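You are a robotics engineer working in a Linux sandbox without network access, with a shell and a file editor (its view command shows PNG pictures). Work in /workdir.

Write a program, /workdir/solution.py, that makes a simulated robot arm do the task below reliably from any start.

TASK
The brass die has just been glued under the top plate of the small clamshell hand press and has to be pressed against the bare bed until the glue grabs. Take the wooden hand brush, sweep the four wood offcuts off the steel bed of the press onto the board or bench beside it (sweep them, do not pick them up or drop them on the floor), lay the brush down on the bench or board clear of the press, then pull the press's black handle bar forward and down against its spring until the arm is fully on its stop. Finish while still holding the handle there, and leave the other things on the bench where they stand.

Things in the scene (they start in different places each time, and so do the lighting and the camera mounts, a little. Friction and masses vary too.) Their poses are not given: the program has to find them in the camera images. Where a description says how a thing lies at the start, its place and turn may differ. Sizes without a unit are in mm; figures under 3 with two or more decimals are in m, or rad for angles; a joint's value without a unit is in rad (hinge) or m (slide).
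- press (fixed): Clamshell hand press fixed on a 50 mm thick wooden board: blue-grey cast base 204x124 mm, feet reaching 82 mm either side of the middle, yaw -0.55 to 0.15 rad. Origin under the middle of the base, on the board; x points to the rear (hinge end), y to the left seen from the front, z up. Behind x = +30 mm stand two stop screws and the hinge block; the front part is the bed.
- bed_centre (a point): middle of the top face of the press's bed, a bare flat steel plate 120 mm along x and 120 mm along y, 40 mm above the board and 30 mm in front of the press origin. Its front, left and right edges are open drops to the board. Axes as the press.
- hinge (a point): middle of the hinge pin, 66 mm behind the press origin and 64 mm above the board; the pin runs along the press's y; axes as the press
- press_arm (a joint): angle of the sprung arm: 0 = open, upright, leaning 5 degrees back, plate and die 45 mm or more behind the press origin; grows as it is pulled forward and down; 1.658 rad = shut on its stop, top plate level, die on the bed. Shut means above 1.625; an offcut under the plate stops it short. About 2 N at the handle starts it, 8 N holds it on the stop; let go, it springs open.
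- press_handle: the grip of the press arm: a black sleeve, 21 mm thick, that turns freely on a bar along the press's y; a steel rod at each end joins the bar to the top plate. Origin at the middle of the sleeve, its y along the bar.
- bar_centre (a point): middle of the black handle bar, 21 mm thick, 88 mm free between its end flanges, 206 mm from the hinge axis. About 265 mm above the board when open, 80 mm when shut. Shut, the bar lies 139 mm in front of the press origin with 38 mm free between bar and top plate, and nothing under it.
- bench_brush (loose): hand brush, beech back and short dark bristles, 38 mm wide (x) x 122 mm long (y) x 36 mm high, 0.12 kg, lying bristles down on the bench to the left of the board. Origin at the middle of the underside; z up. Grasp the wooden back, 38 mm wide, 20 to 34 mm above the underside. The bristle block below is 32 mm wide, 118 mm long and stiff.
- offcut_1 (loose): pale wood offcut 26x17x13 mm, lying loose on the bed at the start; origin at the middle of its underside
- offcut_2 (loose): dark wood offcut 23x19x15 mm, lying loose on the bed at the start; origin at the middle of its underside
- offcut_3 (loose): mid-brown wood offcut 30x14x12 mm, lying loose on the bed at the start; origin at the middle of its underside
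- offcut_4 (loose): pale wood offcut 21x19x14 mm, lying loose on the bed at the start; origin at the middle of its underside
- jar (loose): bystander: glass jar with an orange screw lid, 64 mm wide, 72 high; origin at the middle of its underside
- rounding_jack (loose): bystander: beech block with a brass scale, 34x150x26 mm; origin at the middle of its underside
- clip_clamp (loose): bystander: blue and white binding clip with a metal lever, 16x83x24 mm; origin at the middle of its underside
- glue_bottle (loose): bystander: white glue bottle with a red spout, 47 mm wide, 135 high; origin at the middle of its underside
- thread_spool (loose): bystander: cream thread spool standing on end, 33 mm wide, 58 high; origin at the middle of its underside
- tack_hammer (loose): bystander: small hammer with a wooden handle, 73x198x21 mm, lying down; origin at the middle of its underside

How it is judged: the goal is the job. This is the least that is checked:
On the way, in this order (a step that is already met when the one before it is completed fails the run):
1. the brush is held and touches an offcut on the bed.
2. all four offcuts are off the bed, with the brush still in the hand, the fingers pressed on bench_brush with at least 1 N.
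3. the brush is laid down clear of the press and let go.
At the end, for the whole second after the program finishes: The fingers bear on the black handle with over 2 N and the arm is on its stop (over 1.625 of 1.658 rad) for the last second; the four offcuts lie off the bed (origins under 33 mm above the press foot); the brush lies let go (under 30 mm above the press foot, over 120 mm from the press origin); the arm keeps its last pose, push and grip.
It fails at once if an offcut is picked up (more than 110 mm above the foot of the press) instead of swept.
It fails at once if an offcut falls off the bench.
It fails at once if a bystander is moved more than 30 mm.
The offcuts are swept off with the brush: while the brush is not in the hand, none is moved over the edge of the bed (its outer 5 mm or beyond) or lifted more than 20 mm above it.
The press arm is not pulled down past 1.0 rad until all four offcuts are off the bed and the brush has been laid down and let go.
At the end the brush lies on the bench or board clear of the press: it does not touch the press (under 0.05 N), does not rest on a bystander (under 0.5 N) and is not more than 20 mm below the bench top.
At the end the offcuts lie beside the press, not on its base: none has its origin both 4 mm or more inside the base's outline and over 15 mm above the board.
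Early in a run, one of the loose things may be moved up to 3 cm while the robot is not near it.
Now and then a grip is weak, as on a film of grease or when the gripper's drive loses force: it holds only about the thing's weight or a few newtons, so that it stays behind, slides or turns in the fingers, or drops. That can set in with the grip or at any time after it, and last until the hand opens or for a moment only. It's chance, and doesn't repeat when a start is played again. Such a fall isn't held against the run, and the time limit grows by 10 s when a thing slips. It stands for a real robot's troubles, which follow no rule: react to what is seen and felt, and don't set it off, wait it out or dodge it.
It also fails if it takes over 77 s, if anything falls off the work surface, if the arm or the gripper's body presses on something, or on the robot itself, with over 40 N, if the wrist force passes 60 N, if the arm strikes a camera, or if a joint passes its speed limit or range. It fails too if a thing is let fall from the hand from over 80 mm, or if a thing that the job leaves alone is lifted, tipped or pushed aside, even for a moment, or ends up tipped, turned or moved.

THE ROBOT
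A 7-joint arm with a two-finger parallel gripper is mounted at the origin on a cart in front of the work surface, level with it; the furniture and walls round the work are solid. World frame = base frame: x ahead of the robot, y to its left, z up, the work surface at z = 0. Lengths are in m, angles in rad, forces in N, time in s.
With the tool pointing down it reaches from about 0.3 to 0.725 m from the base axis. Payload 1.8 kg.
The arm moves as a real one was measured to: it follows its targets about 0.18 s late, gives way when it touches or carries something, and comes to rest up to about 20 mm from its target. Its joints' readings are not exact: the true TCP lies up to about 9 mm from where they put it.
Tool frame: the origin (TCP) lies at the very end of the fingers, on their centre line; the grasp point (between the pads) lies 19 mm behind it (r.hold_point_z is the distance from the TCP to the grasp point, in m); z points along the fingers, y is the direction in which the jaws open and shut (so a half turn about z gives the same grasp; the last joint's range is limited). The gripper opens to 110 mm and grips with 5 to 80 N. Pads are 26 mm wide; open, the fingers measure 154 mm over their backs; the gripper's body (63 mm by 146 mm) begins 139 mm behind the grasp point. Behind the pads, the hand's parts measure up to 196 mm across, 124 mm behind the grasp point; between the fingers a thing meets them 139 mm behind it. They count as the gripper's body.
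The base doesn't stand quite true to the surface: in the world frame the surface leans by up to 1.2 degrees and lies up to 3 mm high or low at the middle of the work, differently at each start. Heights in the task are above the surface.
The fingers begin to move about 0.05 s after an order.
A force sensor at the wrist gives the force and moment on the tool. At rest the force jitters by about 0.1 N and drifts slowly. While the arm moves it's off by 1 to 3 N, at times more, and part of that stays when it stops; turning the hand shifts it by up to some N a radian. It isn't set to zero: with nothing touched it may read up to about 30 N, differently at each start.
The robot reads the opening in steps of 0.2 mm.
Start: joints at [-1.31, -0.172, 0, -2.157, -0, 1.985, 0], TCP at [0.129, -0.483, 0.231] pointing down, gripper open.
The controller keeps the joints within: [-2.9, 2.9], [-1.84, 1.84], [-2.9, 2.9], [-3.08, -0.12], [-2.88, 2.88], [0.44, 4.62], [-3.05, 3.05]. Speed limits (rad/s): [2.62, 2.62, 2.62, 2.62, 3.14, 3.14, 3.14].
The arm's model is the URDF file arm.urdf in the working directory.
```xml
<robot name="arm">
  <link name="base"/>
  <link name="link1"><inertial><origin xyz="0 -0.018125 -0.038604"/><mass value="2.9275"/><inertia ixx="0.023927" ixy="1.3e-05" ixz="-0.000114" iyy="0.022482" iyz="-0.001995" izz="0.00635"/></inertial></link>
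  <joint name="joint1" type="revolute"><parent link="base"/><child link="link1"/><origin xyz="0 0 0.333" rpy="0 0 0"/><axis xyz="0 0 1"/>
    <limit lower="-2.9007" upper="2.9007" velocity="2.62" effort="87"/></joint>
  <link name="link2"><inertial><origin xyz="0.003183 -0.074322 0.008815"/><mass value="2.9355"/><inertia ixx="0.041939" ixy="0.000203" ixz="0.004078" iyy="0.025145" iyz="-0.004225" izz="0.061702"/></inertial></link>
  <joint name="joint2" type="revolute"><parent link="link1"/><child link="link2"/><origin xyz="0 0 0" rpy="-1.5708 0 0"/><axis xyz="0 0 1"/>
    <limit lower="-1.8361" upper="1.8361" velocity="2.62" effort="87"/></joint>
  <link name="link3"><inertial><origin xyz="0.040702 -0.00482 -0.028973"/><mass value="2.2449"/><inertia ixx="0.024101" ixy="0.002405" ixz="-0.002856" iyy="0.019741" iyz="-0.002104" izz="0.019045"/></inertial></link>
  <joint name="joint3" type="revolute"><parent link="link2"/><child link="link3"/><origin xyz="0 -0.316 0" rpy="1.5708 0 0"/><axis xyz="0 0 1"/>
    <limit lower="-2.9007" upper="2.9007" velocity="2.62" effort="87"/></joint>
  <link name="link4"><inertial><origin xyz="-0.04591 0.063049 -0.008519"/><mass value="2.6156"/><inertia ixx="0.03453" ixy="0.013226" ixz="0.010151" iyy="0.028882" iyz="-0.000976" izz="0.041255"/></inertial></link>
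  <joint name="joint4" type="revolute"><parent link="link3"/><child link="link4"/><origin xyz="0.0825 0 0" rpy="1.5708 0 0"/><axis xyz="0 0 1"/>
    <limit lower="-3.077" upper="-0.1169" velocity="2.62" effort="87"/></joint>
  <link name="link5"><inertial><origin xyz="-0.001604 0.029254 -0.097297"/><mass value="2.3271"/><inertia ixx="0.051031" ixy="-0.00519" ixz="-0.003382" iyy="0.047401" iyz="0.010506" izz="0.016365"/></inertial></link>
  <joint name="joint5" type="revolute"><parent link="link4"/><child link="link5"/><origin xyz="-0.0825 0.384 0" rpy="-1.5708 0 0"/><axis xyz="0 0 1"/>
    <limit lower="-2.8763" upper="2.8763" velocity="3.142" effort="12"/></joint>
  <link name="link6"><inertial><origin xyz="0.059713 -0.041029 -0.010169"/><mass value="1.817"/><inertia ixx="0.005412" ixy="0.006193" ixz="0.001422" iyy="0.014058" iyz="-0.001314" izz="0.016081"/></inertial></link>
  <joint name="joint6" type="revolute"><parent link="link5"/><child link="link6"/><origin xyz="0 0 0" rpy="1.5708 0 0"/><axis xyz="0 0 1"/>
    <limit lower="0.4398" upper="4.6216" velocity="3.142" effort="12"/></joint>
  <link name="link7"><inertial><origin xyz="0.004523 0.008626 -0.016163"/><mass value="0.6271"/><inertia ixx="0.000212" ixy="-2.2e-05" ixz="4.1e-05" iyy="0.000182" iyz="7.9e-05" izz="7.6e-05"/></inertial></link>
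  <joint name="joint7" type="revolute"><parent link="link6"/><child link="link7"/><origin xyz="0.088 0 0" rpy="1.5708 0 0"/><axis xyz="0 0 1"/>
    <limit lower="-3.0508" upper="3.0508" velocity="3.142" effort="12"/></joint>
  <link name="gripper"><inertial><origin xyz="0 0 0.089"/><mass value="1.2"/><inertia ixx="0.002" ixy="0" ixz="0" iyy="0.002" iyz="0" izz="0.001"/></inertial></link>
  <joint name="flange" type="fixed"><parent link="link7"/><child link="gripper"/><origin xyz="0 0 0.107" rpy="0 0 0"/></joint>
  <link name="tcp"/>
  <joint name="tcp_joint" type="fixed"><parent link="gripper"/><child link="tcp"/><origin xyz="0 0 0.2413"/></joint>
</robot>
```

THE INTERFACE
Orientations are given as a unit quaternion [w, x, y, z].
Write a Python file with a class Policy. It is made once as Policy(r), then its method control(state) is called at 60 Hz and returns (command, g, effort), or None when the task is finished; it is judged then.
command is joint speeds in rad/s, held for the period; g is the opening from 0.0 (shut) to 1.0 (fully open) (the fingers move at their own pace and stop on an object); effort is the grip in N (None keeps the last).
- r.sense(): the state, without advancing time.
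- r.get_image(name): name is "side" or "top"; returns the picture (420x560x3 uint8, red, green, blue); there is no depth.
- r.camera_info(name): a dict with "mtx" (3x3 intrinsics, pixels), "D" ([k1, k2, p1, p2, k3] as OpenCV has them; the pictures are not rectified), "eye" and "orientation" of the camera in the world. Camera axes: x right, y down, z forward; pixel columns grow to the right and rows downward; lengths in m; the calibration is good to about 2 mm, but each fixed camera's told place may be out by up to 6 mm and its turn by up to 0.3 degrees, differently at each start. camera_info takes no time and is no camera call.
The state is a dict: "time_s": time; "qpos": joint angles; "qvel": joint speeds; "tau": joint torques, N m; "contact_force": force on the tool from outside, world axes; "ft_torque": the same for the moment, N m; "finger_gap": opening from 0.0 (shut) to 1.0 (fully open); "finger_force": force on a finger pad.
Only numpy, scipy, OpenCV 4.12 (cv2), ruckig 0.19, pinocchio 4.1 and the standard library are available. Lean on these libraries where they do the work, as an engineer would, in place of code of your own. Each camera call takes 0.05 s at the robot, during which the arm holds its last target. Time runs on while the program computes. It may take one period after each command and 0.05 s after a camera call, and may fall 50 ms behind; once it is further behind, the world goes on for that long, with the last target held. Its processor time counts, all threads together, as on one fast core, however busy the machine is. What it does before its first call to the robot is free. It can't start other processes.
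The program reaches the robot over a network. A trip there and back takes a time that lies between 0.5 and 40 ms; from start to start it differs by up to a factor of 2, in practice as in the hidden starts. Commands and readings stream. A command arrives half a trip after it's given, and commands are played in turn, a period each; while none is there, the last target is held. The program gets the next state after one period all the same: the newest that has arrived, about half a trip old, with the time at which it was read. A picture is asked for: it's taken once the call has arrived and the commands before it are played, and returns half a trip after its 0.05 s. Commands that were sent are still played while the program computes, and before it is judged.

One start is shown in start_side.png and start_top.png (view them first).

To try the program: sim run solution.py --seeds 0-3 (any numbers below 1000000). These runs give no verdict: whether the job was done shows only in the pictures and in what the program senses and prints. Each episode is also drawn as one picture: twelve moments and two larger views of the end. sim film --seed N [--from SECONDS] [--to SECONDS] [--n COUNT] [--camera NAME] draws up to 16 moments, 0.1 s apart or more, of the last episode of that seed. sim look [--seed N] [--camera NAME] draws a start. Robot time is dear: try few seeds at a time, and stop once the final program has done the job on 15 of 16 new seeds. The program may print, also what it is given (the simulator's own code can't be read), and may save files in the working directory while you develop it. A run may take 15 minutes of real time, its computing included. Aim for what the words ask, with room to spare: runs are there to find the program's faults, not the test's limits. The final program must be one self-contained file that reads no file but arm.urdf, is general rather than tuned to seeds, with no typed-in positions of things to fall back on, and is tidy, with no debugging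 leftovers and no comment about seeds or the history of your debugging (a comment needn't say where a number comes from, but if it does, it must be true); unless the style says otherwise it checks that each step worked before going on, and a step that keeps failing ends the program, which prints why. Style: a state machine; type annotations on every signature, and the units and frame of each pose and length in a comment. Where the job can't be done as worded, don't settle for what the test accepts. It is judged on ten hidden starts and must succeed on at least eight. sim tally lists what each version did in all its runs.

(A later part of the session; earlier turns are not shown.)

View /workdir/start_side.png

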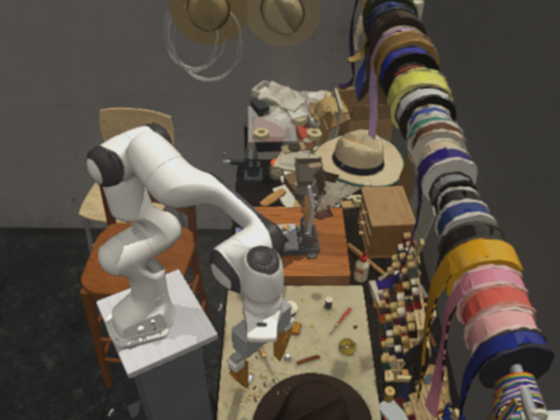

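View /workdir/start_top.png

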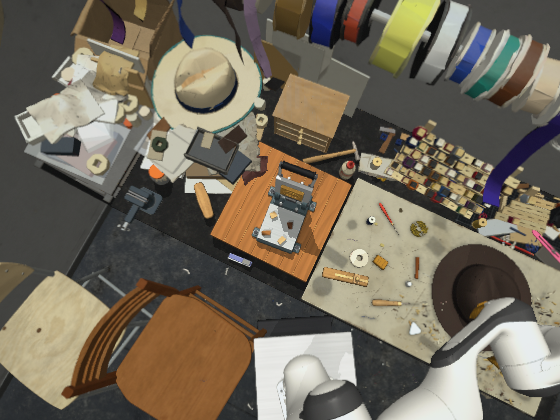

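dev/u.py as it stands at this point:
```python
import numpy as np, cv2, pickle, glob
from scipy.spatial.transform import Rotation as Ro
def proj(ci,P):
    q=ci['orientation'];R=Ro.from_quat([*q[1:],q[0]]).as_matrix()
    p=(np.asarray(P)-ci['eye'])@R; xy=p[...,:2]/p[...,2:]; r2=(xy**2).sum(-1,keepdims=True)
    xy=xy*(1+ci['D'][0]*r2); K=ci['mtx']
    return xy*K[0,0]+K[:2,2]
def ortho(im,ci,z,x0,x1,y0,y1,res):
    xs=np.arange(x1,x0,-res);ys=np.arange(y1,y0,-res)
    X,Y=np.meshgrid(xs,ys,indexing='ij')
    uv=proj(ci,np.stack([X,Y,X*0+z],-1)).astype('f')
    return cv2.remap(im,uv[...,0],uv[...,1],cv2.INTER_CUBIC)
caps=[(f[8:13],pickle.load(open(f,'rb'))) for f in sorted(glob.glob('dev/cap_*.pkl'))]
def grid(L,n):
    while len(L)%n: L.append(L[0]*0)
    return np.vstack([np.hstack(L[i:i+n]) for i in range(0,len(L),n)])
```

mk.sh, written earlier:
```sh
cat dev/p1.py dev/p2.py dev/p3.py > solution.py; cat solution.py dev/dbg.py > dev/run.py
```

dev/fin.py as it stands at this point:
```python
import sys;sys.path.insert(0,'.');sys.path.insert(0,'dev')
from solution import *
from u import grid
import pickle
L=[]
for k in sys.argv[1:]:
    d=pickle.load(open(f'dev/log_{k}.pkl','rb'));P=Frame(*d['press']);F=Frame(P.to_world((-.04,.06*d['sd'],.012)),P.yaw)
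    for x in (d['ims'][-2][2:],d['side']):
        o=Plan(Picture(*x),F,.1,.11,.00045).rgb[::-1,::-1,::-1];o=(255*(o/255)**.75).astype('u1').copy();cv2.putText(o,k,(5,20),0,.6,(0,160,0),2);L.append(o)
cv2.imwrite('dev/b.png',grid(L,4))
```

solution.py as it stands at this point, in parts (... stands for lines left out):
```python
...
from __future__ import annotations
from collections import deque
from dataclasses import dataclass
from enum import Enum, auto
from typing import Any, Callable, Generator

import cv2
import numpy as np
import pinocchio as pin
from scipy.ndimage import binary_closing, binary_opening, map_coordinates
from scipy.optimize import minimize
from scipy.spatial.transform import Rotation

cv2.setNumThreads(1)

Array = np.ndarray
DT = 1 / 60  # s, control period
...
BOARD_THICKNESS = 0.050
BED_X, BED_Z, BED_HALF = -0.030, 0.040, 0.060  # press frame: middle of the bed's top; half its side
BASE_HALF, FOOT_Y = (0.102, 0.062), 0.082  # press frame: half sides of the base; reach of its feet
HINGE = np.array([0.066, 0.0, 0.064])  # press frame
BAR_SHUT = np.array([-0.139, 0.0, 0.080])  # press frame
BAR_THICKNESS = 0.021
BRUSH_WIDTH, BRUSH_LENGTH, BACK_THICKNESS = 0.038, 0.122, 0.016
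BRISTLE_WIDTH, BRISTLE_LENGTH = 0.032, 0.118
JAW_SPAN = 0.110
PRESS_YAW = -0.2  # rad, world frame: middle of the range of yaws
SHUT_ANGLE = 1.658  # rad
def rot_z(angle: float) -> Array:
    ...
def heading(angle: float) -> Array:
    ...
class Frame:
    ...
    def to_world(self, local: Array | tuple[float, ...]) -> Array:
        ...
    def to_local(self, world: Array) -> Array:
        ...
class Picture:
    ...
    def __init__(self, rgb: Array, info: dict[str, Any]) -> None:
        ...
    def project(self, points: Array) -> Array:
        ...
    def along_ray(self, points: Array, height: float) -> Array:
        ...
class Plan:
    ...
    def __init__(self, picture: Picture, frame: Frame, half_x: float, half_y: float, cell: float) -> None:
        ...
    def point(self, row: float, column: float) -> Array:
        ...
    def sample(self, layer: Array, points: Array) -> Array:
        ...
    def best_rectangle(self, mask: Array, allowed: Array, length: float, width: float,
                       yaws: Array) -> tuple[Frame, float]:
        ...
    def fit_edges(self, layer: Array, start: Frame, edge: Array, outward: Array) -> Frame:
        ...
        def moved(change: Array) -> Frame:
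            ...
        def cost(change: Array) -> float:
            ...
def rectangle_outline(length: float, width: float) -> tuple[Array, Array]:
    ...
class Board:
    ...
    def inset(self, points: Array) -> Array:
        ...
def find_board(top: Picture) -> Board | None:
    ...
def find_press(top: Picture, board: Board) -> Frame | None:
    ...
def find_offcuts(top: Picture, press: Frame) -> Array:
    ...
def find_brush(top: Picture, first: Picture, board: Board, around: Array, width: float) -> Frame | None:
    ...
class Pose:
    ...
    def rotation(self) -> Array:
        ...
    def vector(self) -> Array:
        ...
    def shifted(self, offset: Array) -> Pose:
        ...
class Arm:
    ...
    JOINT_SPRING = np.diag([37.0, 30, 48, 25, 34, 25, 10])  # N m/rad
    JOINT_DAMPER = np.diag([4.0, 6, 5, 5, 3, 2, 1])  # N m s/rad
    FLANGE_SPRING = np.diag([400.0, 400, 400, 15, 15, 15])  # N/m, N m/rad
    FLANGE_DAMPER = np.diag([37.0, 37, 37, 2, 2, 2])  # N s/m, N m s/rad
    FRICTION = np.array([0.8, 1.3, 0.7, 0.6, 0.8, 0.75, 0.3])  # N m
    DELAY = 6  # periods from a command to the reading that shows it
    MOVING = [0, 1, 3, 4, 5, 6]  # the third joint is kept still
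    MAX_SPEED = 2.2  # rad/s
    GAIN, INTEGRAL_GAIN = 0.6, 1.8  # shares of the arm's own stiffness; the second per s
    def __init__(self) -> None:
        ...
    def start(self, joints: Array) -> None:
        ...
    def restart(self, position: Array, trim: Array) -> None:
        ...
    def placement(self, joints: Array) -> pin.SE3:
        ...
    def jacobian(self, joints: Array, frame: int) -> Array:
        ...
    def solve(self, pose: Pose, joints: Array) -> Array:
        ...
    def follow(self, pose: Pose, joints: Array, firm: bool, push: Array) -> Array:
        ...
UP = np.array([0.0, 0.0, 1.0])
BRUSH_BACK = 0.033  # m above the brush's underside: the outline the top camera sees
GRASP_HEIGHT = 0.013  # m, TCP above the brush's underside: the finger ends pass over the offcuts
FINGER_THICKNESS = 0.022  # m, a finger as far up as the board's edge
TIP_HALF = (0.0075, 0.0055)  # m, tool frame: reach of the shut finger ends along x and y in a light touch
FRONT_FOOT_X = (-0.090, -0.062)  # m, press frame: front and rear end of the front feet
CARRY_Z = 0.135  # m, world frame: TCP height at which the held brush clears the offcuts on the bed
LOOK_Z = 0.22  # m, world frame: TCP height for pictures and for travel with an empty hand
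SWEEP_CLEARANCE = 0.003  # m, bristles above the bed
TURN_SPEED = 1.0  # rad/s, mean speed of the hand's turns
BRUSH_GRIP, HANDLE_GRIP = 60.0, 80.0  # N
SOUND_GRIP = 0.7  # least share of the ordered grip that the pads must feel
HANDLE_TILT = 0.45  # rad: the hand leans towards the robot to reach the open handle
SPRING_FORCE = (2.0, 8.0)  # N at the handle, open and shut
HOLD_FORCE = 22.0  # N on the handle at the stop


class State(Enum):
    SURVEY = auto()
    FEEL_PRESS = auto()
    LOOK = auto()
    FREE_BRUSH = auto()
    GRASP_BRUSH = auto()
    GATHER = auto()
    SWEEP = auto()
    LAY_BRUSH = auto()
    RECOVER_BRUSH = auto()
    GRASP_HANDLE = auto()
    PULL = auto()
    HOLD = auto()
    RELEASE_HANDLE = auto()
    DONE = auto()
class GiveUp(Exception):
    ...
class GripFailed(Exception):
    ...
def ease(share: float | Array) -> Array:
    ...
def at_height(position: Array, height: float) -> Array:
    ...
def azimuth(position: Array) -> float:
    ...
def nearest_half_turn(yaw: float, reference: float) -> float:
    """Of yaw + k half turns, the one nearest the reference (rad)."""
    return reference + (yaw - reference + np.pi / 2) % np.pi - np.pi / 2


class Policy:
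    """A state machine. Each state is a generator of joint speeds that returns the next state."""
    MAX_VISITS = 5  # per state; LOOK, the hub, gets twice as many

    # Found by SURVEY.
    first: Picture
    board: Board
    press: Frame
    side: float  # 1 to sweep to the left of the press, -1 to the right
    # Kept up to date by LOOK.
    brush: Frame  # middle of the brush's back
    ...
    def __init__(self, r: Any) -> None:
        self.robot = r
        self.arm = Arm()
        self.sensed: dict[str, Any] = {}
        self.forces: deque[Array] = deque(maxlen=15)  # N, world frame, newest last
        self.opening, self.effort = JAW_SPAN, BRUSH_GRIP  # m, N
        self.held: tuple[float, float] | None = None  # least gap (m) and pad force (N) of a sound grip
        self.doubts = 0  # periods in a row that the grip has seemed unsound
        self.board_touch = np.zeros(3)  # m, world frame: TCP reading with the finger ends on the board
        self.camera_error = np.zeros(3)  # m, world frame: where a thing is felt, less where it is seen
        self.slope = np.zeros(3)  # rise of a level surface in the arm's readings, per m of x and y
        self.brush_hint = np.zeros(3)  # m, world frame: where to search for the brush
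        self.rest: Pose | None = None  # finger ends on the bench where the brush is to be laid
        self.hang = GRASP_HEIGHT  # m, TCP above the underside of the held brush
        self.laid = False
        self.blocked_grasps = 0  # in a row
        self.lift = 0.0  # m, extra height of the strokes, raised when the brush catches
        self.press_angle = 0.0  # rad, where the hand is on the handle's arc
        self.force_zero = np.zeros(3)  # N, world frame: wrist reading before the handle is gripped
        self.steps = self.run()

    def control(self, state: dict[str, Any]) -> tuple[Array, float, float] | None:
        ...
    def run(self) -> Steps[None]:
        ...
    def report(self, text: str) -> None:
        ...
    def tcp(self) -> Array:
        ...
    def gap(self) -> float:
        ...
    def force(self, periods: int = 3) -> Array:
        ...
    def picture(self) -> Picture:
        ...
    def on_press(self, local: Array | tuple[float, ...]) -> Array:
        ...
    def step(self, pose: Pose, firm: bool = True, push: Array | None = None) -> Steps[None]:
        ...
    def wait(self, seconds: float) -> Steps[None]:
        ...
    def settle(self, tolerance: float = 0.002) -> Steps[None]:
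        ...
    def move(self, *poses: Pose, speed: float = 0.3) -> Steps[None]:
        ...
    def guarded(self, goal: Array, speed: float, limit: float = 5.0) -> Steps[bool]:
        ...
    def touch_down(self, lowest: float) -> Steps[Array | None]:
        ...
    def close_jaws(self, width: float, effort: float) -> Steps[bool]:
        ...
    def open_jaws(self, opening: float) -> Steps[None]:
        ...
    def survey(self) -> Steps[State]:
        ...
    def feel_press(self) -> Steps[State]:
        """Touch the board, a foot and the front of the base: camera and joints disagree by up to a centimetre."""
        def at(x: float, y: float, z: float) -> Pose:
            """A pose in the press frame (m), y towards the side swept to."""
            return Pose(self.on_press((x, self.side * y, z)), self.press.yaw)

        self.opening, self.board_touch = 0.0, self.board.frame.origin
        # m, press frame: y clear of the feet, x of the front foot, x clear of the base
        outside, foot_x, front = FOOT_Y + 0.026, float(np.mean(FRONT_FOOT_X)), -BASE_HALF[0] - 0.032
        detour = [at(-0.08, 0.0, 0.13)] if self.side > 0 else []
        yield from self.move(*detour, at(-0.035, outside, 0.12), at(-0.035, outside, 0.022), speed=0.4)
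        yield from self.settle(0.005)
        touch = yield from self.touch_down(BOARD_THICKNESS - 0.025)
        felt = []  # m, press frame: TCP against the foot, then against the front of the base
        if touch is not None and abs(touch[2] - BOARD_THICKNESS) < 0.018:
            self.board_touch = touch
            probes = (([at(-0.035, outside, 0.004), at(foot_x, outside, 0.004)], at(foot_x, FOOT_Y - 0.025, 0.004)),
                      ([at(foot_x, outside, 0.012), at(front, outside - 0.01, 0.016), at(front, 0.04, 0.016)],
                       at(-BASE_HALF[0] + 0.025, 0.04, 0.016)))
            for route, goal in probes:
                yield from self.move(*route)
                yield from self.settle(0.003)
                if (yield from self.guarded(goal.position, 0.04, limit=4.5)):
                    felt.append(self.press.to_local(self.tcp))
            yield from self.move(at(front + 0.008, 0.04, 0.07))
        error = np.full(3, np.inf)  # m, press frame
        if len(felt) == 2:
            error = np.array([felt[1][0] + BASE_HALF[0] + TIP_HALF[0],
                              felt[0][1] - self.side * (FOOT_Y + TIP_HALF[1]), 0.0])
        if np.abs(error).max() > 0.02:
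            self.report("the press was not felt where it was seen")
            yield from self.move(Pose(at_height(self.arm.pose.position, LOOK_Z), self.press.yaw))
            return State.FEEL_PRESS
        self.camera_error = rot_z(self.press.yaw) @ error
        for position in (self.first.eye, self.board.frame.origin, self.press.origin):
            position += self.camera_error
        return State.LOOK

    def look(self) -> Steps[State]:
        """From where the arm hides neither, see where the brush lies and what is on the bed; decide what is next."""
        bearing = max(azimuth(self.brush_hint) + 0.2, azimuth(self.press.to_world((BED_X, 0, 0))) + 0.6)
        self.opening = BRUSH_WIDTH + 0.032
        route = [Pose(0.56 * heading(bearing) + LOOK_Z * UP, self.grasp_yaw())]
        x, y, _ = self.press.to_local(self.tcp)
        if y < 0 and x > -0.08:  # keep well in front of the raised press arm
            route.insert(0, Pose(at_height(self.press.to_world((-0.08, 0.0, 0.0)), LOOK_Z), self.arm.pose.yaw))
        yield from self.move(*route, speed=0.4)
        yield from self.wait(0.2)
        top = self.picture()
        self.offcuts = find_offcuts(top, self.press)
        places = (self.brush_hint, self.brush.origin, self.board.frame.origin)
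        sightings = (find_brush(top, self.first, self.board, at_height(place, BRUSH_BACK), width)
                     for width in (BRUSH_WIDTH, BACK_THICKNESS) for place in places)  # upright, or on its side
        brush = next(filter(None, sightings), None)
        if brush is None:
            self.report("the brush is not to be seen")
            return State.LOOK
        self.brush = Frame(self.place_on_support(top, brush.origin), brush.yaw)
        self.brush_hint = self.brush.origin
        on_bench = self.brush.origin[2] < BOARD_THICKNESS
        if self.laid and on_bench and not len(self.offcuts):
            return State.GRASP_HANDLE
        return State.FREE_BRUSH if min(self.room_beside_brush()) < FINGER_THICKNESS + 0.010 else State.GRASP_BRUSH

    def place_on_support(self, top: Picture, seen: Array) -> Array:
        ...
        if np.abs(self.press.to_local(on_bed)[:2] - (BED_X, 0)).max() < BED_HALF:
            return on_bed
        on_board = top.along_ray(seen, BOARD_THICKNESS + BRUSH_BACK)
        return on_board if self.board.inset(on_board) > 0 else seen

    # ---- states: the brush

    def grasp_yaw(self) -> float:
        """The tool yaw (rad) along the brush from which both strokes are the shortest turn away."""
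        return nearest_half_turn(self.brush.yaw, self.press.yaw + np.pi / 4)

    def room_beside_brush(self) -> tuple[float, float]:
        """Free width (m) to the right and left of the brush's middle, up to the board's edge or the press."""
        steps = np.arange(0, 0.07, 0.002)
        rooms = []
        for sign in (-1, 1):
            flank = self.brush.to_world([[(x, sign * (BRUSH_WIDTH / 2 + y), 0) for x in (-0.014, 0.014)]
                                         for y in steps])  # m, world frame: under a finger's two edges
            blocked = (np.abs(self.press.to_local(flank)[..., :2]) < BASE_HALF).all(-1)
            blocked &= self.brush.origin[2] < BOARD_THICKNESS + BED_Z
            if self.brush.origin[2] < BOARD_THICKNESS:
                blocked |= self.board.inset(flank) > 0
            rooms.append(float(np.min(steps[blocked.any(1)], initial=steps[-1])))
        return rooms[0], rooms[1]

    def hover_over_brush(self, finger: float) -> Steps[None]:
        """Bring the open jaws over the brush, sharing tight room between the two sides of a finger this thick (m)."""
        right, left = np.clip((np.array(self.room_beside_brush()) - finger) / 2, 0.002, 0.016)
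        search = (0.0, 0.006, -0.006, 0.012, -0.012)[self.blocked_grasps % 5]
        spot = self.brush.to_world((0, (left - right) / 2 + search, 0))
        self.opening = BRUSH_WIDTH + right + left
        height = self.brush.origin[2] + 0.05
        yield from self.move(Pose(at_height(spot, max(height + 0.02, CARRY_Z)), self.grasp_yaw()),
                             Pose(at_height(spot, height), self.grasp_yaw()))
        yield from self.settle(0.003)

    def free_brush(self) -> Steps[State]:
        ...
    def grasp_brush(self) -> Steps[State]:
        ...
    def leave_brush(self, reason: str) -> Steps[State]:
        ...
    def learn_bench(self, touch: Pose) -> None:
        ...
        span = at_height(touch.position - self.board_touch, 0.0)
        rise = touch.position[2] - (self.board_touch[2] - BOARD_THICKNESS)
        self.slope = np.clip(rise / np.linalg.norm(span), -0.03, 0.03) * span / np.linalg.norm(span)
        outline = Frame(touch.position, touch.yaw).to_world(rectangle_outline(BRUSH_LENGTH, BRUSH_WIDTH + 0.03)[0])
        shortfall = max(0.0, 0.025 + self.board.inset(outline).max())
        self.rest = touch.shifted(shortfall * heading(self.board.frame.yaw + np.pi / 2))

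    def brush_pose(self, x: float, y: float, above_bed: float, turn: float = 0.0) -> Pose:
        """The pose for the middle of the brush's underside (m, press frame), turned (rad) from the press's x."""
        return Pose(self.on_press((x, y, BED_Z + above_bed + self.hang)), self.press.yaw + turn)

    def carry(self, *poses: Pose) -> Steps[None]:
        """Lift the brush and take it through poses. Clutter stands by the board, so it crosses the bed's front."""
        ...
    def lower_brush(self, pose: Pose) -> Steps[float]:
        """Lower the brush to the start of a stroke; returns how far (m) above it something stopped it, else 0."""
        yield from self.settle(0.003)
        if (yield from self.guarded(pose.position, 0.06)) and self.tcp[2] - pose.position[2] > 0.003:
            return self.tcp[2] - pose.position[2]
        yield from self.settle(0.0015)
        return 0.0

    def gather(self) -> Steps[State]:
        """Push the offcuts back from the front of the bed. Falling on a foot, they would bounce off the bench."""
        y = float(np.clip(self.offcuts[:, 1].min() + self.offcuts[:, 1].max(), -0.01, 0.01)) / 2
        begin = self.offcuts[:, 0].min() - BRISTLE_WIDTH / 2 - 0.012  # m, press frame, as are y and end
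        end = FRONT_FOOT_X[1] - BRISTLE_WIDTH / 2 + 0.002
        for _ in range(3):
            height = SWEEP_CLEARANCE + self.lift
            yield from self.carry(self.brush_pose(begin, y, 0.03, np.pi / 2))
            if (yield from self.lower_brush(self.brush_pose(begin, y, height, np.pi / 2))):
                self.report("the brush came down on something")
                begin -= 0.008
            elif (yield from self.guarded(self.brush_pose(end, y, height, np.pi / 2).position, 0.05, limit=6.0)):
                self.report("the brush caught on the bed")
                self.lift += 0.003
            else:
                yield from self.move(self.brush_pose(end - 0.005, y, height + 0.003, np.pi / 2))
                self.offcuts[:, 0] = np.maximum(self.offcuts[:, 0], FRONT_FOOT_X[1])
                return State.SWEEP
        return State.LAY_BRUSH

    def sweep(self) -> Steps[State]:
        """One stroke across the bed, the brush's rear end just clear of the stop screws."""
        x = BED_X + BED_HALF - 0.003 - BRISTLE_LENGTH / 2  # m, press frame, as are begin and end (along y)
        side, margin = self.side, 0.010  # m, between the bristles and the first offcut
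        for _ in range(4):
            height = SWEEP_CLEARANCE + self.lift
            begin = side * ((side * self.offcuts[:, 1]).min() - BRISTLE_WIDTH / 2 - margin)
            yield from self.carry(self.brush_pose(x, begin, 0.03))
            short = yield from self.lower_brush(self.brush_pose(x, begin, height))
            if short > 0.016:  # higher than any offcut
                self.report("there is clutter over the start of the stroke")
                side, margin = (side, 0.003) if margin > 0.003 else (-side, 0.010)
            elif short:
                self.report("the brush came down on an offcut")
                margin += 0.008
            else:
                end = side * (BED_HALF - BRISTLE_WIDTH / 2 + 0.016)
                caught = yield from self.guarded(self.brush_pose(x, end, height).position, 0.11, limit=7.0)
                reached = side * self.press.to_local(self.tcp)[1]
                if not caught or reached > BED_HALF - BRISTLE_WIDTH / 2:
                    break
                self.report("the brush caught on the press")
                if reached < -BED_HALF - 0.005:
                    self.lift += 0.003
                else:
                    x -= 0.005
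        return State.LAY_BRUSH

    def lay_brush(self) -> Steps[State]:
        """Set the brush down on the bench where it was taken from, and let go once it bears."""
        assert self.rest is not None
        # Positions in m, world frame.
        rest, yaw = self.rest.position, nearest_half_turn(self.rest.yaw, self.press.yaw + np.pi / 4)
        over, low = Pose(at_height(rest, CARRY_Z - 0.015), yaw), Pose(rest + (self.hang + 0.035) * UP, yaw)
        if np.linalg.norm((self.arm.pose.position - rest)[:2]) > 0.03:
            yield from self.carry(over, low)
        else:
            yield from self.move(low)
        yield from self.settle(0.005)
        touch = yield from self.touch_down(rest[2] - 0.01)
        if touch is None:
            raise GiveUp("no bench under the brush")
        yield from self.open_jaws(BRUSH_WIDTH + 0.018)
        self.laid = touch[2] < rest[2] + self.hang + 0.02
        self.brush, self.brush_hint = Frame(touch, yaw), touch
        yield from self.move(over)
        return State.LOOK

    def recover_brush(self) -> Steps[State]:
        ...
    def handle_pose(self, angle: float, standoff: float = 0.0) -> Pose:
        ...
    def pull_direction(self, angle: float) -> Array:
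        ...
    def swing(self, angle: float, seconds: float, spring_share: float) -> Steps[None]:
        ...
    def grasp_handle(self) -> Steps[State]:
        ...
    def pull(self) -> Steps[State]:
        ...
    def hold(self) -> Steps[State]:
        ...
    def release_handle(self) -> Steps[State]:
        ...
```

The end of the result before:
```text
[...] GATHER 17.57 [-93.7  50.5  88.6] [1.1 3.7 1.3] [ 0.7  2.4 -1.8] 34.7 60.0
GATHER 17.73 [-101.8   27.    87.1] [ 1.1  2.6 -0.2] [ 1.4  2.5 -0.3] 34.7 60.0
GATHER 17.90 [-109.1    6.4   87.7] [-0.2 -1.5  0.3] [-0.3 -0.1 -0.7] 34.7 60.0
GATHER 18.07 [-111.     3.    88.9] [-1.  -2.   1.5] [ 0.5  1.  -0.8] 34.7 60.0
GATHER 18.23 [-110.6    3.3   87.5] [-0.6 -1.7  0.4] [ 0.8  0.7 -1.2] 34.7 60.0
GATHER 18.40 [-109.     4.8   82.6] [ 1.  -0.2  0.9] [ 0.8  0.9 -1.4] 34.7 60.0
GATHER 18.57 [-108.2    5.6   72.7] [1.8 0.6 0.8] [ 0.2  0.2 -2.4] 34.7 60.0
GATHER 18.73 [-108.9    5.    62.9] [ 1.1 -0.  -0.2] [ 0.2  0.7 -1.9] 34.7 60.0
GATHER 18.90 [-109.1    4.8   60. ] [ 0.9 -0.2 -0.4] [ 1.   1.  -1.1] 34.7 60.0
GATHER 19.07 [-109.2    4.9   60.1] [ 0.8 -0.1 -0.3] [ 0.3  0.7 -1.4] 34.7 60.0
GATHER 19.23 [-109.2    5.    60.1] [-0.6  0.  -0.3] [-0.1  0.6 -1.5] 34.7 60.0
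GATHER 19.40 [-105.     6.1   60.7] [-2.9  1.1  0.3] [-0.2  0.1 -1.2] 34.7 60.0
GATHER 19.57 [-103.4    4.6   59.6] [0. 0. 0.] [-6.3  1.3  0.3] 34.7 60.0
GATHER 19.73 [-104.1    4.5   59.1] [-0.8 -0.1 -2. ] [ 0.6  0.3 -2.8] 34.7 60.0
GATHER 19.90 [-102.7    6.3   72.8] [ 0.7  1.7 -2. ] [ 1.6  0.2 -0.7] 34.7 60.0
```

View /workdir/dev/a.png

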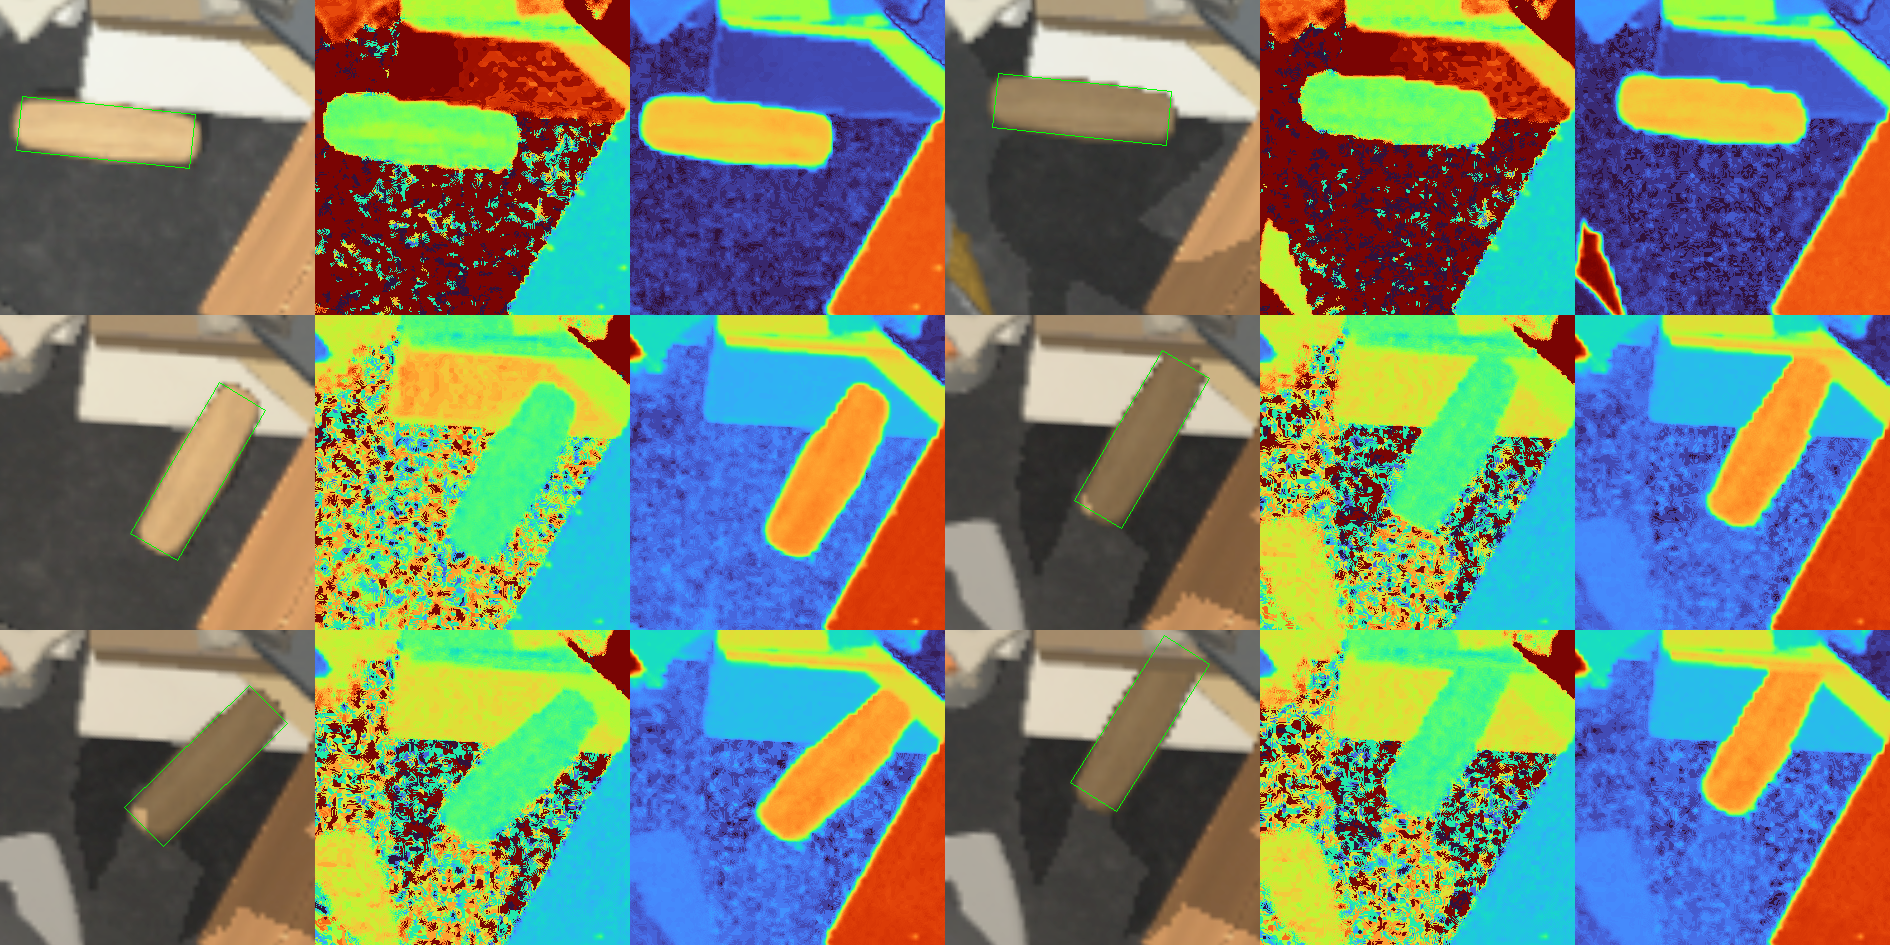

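```bash
cd /workdir; python3 - <<'E'
def rep(a,b):
    global s
    assert s.count(a)==1,a
    s=s.replace(a,b)
def between(a,b,new):
    global s
    i=s.index(a);j=s.index(b,i);s=s[:i]+new+s[j:]
s=open('dev/p1.py').read()
rep("binary_opening, map_coordinates","binary_opening, distance_transform_edt, map_coordinates")
s+='''

class Bench:
    """The bench to the left of the board, and how far each place on it is from anything but its bare top."""

    def __init__(self, top: Picture, board: Board, brush: Frame) -> None:
        self.board = board
        self.plan = plan = Plan(top, Frame(np.r_[brush.origin[:2], 0.02], 0.0), 0.2, 0.2, 0.0025)
        on_brush = np.abs(brush.to_local(top.along_ray(plan.world, brush.origin[2])))[..., :2] < (
            BRUSH_LENGTH / 2 + 0.010, BRUSH_WIDTH / 2 + 0.008)
        beside = (board.inset(top.along_ray(plan.world, BOARD_THICKNESS)) < -0.008) & ~on_brush.all(-1)
        blueness = plan.rgb[..., 2].astype(float) - plan.rgb[..., 0]
        nearby = beside & (np.linalg.norm(plan.local, axis=-1) < 0.08)
        bare = nearby & (plan.value <= np.median(plan.value[nearby]))
        odd = (plan.value > np.median(plan.value[bare]) + 40) | (blueness > np.median(blueness[bare]) + 11)
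        clutter = binary_opening(odd & beside, np.ones((3, 3)))
        self.distances = (distance_transform_edt(~clutter) - distance_transform_edt(clutter)) * plan.cell  # m

    def clearance(self, points: Array) -> Array:
        """Distance (m) of points (m, world frame) from clutter, flat paper included; negative within it."""
        return self.plan.sample(self.distances, points)

    def way_into_open(self, brush: Frame) -> Array:
        """The shortest shift (m, world frame) that leaves room round the brush for itself and the fingers."""
        fingers = [(x, side * (BRUSH_WIDTH / 2 + 0.04), 0) for x in (-0.014, 0.014) for side in (-1, 1)]
        needed = np.vstack([rectangle_outline(BRUSH_LENGTH + 0.03, BRUSH_WIDTH + 0.03)[0][::2], fingers])
        shifts = np.mgrid[-0.08:0.081:0.005, -0.08:0.081:0.005, 0:1].reshape(3, -1).T
        points = brush.to_world(needed) + shifts[:, None]
        from_front = self.board.frame.to_local(points)[..., 0] + self.board.half[0] + 0.025  # spares the bench's edge
        room = np.min([self.clearance(points), -self.board.inset(points) - 0.005, from_front], axis=(0, 2))
        return shifts[np.argmax(5 * np.minimum(room, 0) - np.linalg.norm(shifts, axis=1))]
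'''
open('dev/p1.py','w').write(s)

s=open('dev/p3.py').read()
rep("HANDLE_TILT =","PINCH_TILT = 0.42  # rad: leaning this far, a finger's sloping back is about upright\nHANDLE_TILT =")
rep("    # Kept up to date by LOOK.\n","    # Mapped by FEEL_PRESS.\n    bench: Bench\n    # Kept up to date by LOOK.\n")
rep("        self.blocked_grasps = 0  # in a row\n","        self.blocked = False  # the fingers could not get down beside the brush where it lies\n")
rep("""self.board.frame.origin, self.press.origin):
            position += self.camera_error
""","""self.board.frame.origin, self.press.origin, self.brush.origin):
            position += self.camera_error
        self.bench = Bench(self.first, self.board, self.brush)
""")
rep("""        return State.FREE_BRUSH if min(self.room_beside_brush()) < FINGER_THICKNESS + 0.010 else State.GRASP_BRUSH
""","""        cramped = self.blocked or min(self.room_beside_brush()) < FINGER_THICKNESS + 0.010
        return State.FREE_BRUSH if cramped else State.GRASP_BRUSH
""")
rep("""        on_bench = self.brush.origin[2] < BOARD_THICKNESS
        if self.laid and on_bench and""","""        if self.laid and self.brush_on_bench and""")
rep("""    def grasp_yaw(self)""","""    @property
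    def brush_on_bench(self) -> bool:
        return bool(self.brush.origin[2] < BOARD_THICKNESS)

    def grasp_yaw(self)""")
rep("up to the board's edge or the press.","up to the press, the board or clutter.")
rep("""            if self.brush.origin[2] < BOARD_THICKNESS:
                blocked |= self.board.inset(flank) > 0
""","""            if self.brush_on_bench:
                blocked |= (self.board.inset(flank) > 0) | (self.bench.clearance(flank) < -0.015)
""")
between("    def hover_over_brush","    def brush_pose",'''    def hover_over_brush(self, offset: float, opening: float, tilt: float = 0.0) -> Steps[None]:
        """Bring the jaws, at an opening (m) and a tilt (rad), over a point offset (m) to the brush's left."""
        spot, self.opening = self.brush.to_world((0, offset, 0.05)), opening
        high = at_height(spot, max(spot[2] + 0.02, CARRY_Z))
        yield from self.move(Pose(high, self.grasp_yaw(), tilt), Pose(spot, self.grasp_yaw(), tilt))
        yield from self.settle(0.003)

    def free_brush(self) -> Steps[State]:
        """The brush lies too close to something for an upright hand: pinch it leaning away and drag it out."""
        right, left = self.room_beside_brush()
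        away, opening = 1.0 if left > right else -1.0, BRUSH_WIDTH + 0.026  # sign along the brush's y; m
        tight_tip = BRUSH_WIDTH / 2 + np.clip(min(right, left) / 2, 0.006, 0.010)  # m from the brush's middle
        tilt = -away * PINCH_TILT * np.sign(np.cos(self.grasp_yaw() - self.brush.yaw))
        yield from self.hover_over_brush(away * (opening / 2 * np.cos(PINCH_TILT) - tight_tip), opening, tilt)
        yield from self.touch_down(self.brush.origin[2] - 0.016 + self.board_touch[2] - BOARD_THICKNESS)
        self.blocked = False
        if not (yield from self.close_jaws(BRUSH_WIDTH, BRUSH_GRIP / 2)):
            return (yield from self.leave_brush("the brush is not in the fingers"))
        self.held = None  # the brush stays on its support, and the next look shows where it got to
        sideways = away * heading(self.brush.yaw + np.pi / 2)
        shift = self.bench.way_into_open(self.brush) if self.brush_on_bench else np.zeros(3)
        shift = shift + max(0.0, 0.02 - shift @ sideways) * sideways
        dragged = self.arm.pose.shifted(shift + 0.003 * UP)
        yield from self.move(dragged, Pose(dragged.position, dragged.yaw), speed=0.15)
        return (yield from self.leave_brush("the brush has been dragged into the open"))

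    def grasp_brush(self) -> Steps[State]:
        """Straddle the brush, feel for what it lies on, rise to the height of its back and grip."""
        support = self.brush.origin[2] - BRUSH_BACK  # m, world frame
        right, left = np.clip((np.array(self.room_beside_brush()) - FINGER_THICKNESS) / 2, 0.004, 0.016)  # m of play
        yield from self.hover_over_brush((left - right) / 2, BRUSH_WIDTH + right + left)
        for _ in range(3):
            aim = self.arm.pose
            touch = yield from self.touch_down(support - 0.022)
            if touch is None or touch[2] > support + 0.021:
                self.blocked = True
                return (yield from self.leave_brush("the fingers did not get down beside the brush"))
            pushed_aside = at_height(touch - aim.position, 0.0)
            yield from self.move(Pose(touch + GRASP_HEIGHT * UP + 0.5 * pushed_aside, aim.yaw))
            yield from self.settle(0.0015)
            if np.linalg.norm(pushed_aside) < 0.0025:  # more means a finger's sloping back met an edge
                break
        if not (yield from self.close_jaws(BRUSH_WIDTH, BRUSH_GRIP)):
            return (yield from self.leave_brush("the brush is not in the fingers"))
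        self.hang, self.laid, self.lift = self.tcp[2] - touch[2], False, 0.0
        if self.brush_on_bench:  # clutter may overhang the brush, so it is slid into the open before it is lifted
            shift = self.bench.way_into_open(Frame(touch, aim.yaw))
            if self.rest is None:
                self.rest, self.slope = Pose(touch + shift, aim.yaw), self.slope_to(touch)
            if np.linalg.norm(shift) > 0.008:
                yield from self.move(self.arm.pose.shifted(shift + 0.005 * UP), speed=0.2)
        if not len(self.offcuts):
            return State.LAY_BRUSH
        return State.GATHER if self.offcuts[:, 0].min() < FRONT_FOOT_X[1] - 0.004 else State.SWEEP

    def leave_brush(self, reason: str) -> Steps[State]:
        self.report(reason)
        yield from self.open_jaws(max(self.opening, BRUSH_WIDTH + 0.012))
        now = self.arm.pose
        yield from self.move(Pose(at_height(now.position, self.brush.origin[2] + 0.08), now.yaw, now.tilt))
        return State.LOOK

    def slope_to(self, bench_touch: Array) -> Array:
        """Slope of the work (rise per m of world x and y), from the board to a touch (m, world frame) of the bench."""
        span = at_height(bench_touch - self.board_touch, 0.0)
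        rise = bench_touch[2] - (self.board_touch[2] - BOARD_THICKNESS)
        return np.clip(rise / np.linalg.norm(span), -0.03, 0.03) * span / np.linalg.norm(span)

''')
rep("""                self.report("the brush caught on the bed")
                self.lift += 0.003
""","""                self.report("the brush caught on the bed")
                if not self.raise_strokes():
                    break
""")
rep("""                if reached < -BED_HALF - 0.005:
                    self.lift += 0.003
                else:
                    x -= 0.005
""","""                if reached > -BED_HALF - 0.005:  # past the bed's edge, so on a stop screw
                    x -= 0.005
                elif not self.raise_strokes():
                    break
""")
rep("""    def gather(self)""","""    def raise_strokes(self) -> bool:
        \"\"\"Sweep a little higher after a catch. False after the second: the brush sits askew and needs a new grip.\"\"\"
        first_catch, self.lift = self.lift == 0.0, 0.003
        return first_catch

    def gather(self)""")
rep("on the bench where it was taken from,","on the open bench near where it was taken from,")
open('dev/p3.py','w').write(s)
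E
sh dev/mk.sh; awk 'length>120' solution.py; cat > dev/cv.py <<'E'
import sys,time,glob,pickle;sys.path.insert(0,'.');sys.path.insert(0,'dev')
from solution import *
from u import grid,caps
S=[(k,d['top']) for k,d in caps]+[(k,pickle.load(open(f'dev/log_{k}.pkl','rb'))['ims'][0][2:]) for k in('25137','24296','26625','23276','28640','25359','27025','28182')]
L=[]
for k,x in S:
    t=Picture(*x);b=find_board(t);br=find_brush(t,t,b,at_height(b.frame.to_world((-b.half[0]/2,b.half[1]+.1,0)),.033),.038)
    t0=time.process_time();B=Bench(t,b,br)
    if k=='25137': br.origin+=[.016,-.021,0]
    if k=='24296': br.origin+=[.022,0,0]
    t1=time.process_time();sh=B.way_into_open(br);t2=time.process_time()
    class F: pass
    p=Policy.__new__(Policy);p.brush=br;p.board=b;p.bench=B;p.press=find_press(t,b);r=p.room_beside_brush()
    o=(255*(B.plan.rgb[...,::-1]/255)**.7).astype('u1');o[B.distances<0,2]=255;o=cv2.resize(o,None,fx=2,fy=2)
    for f,c in((br,(255,0,0)),(Frame(br.origin+sh,br.yaw),(0,255,0))): cv2.polylines(o,[(2*((f.to_world(np.array([[1,1,0],[1,-1,0],[-1,-1,0],[-1,1,0.]])*[.061,.019,0])-B.plan.frame.origin)[:,1::-1]/.0025+B.plan.middle)).astype('i')],True,c)
    o=o[::-1,::-1].copy();cv2.putText(o,f'{k} {r[0]*1e3:.0f} {r[1]*1e3:.0f}',(5,310),0,.6,(0,255,255),2);L.append(o)
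print(t1-t0,t2-t1);cv2.imwrite('dev/a.png',grid(L,6))
E
python3 dev/cv.py
```

View /workdir/dev/a.png

```text
0.012188061999999888 0.019192009000000176
```

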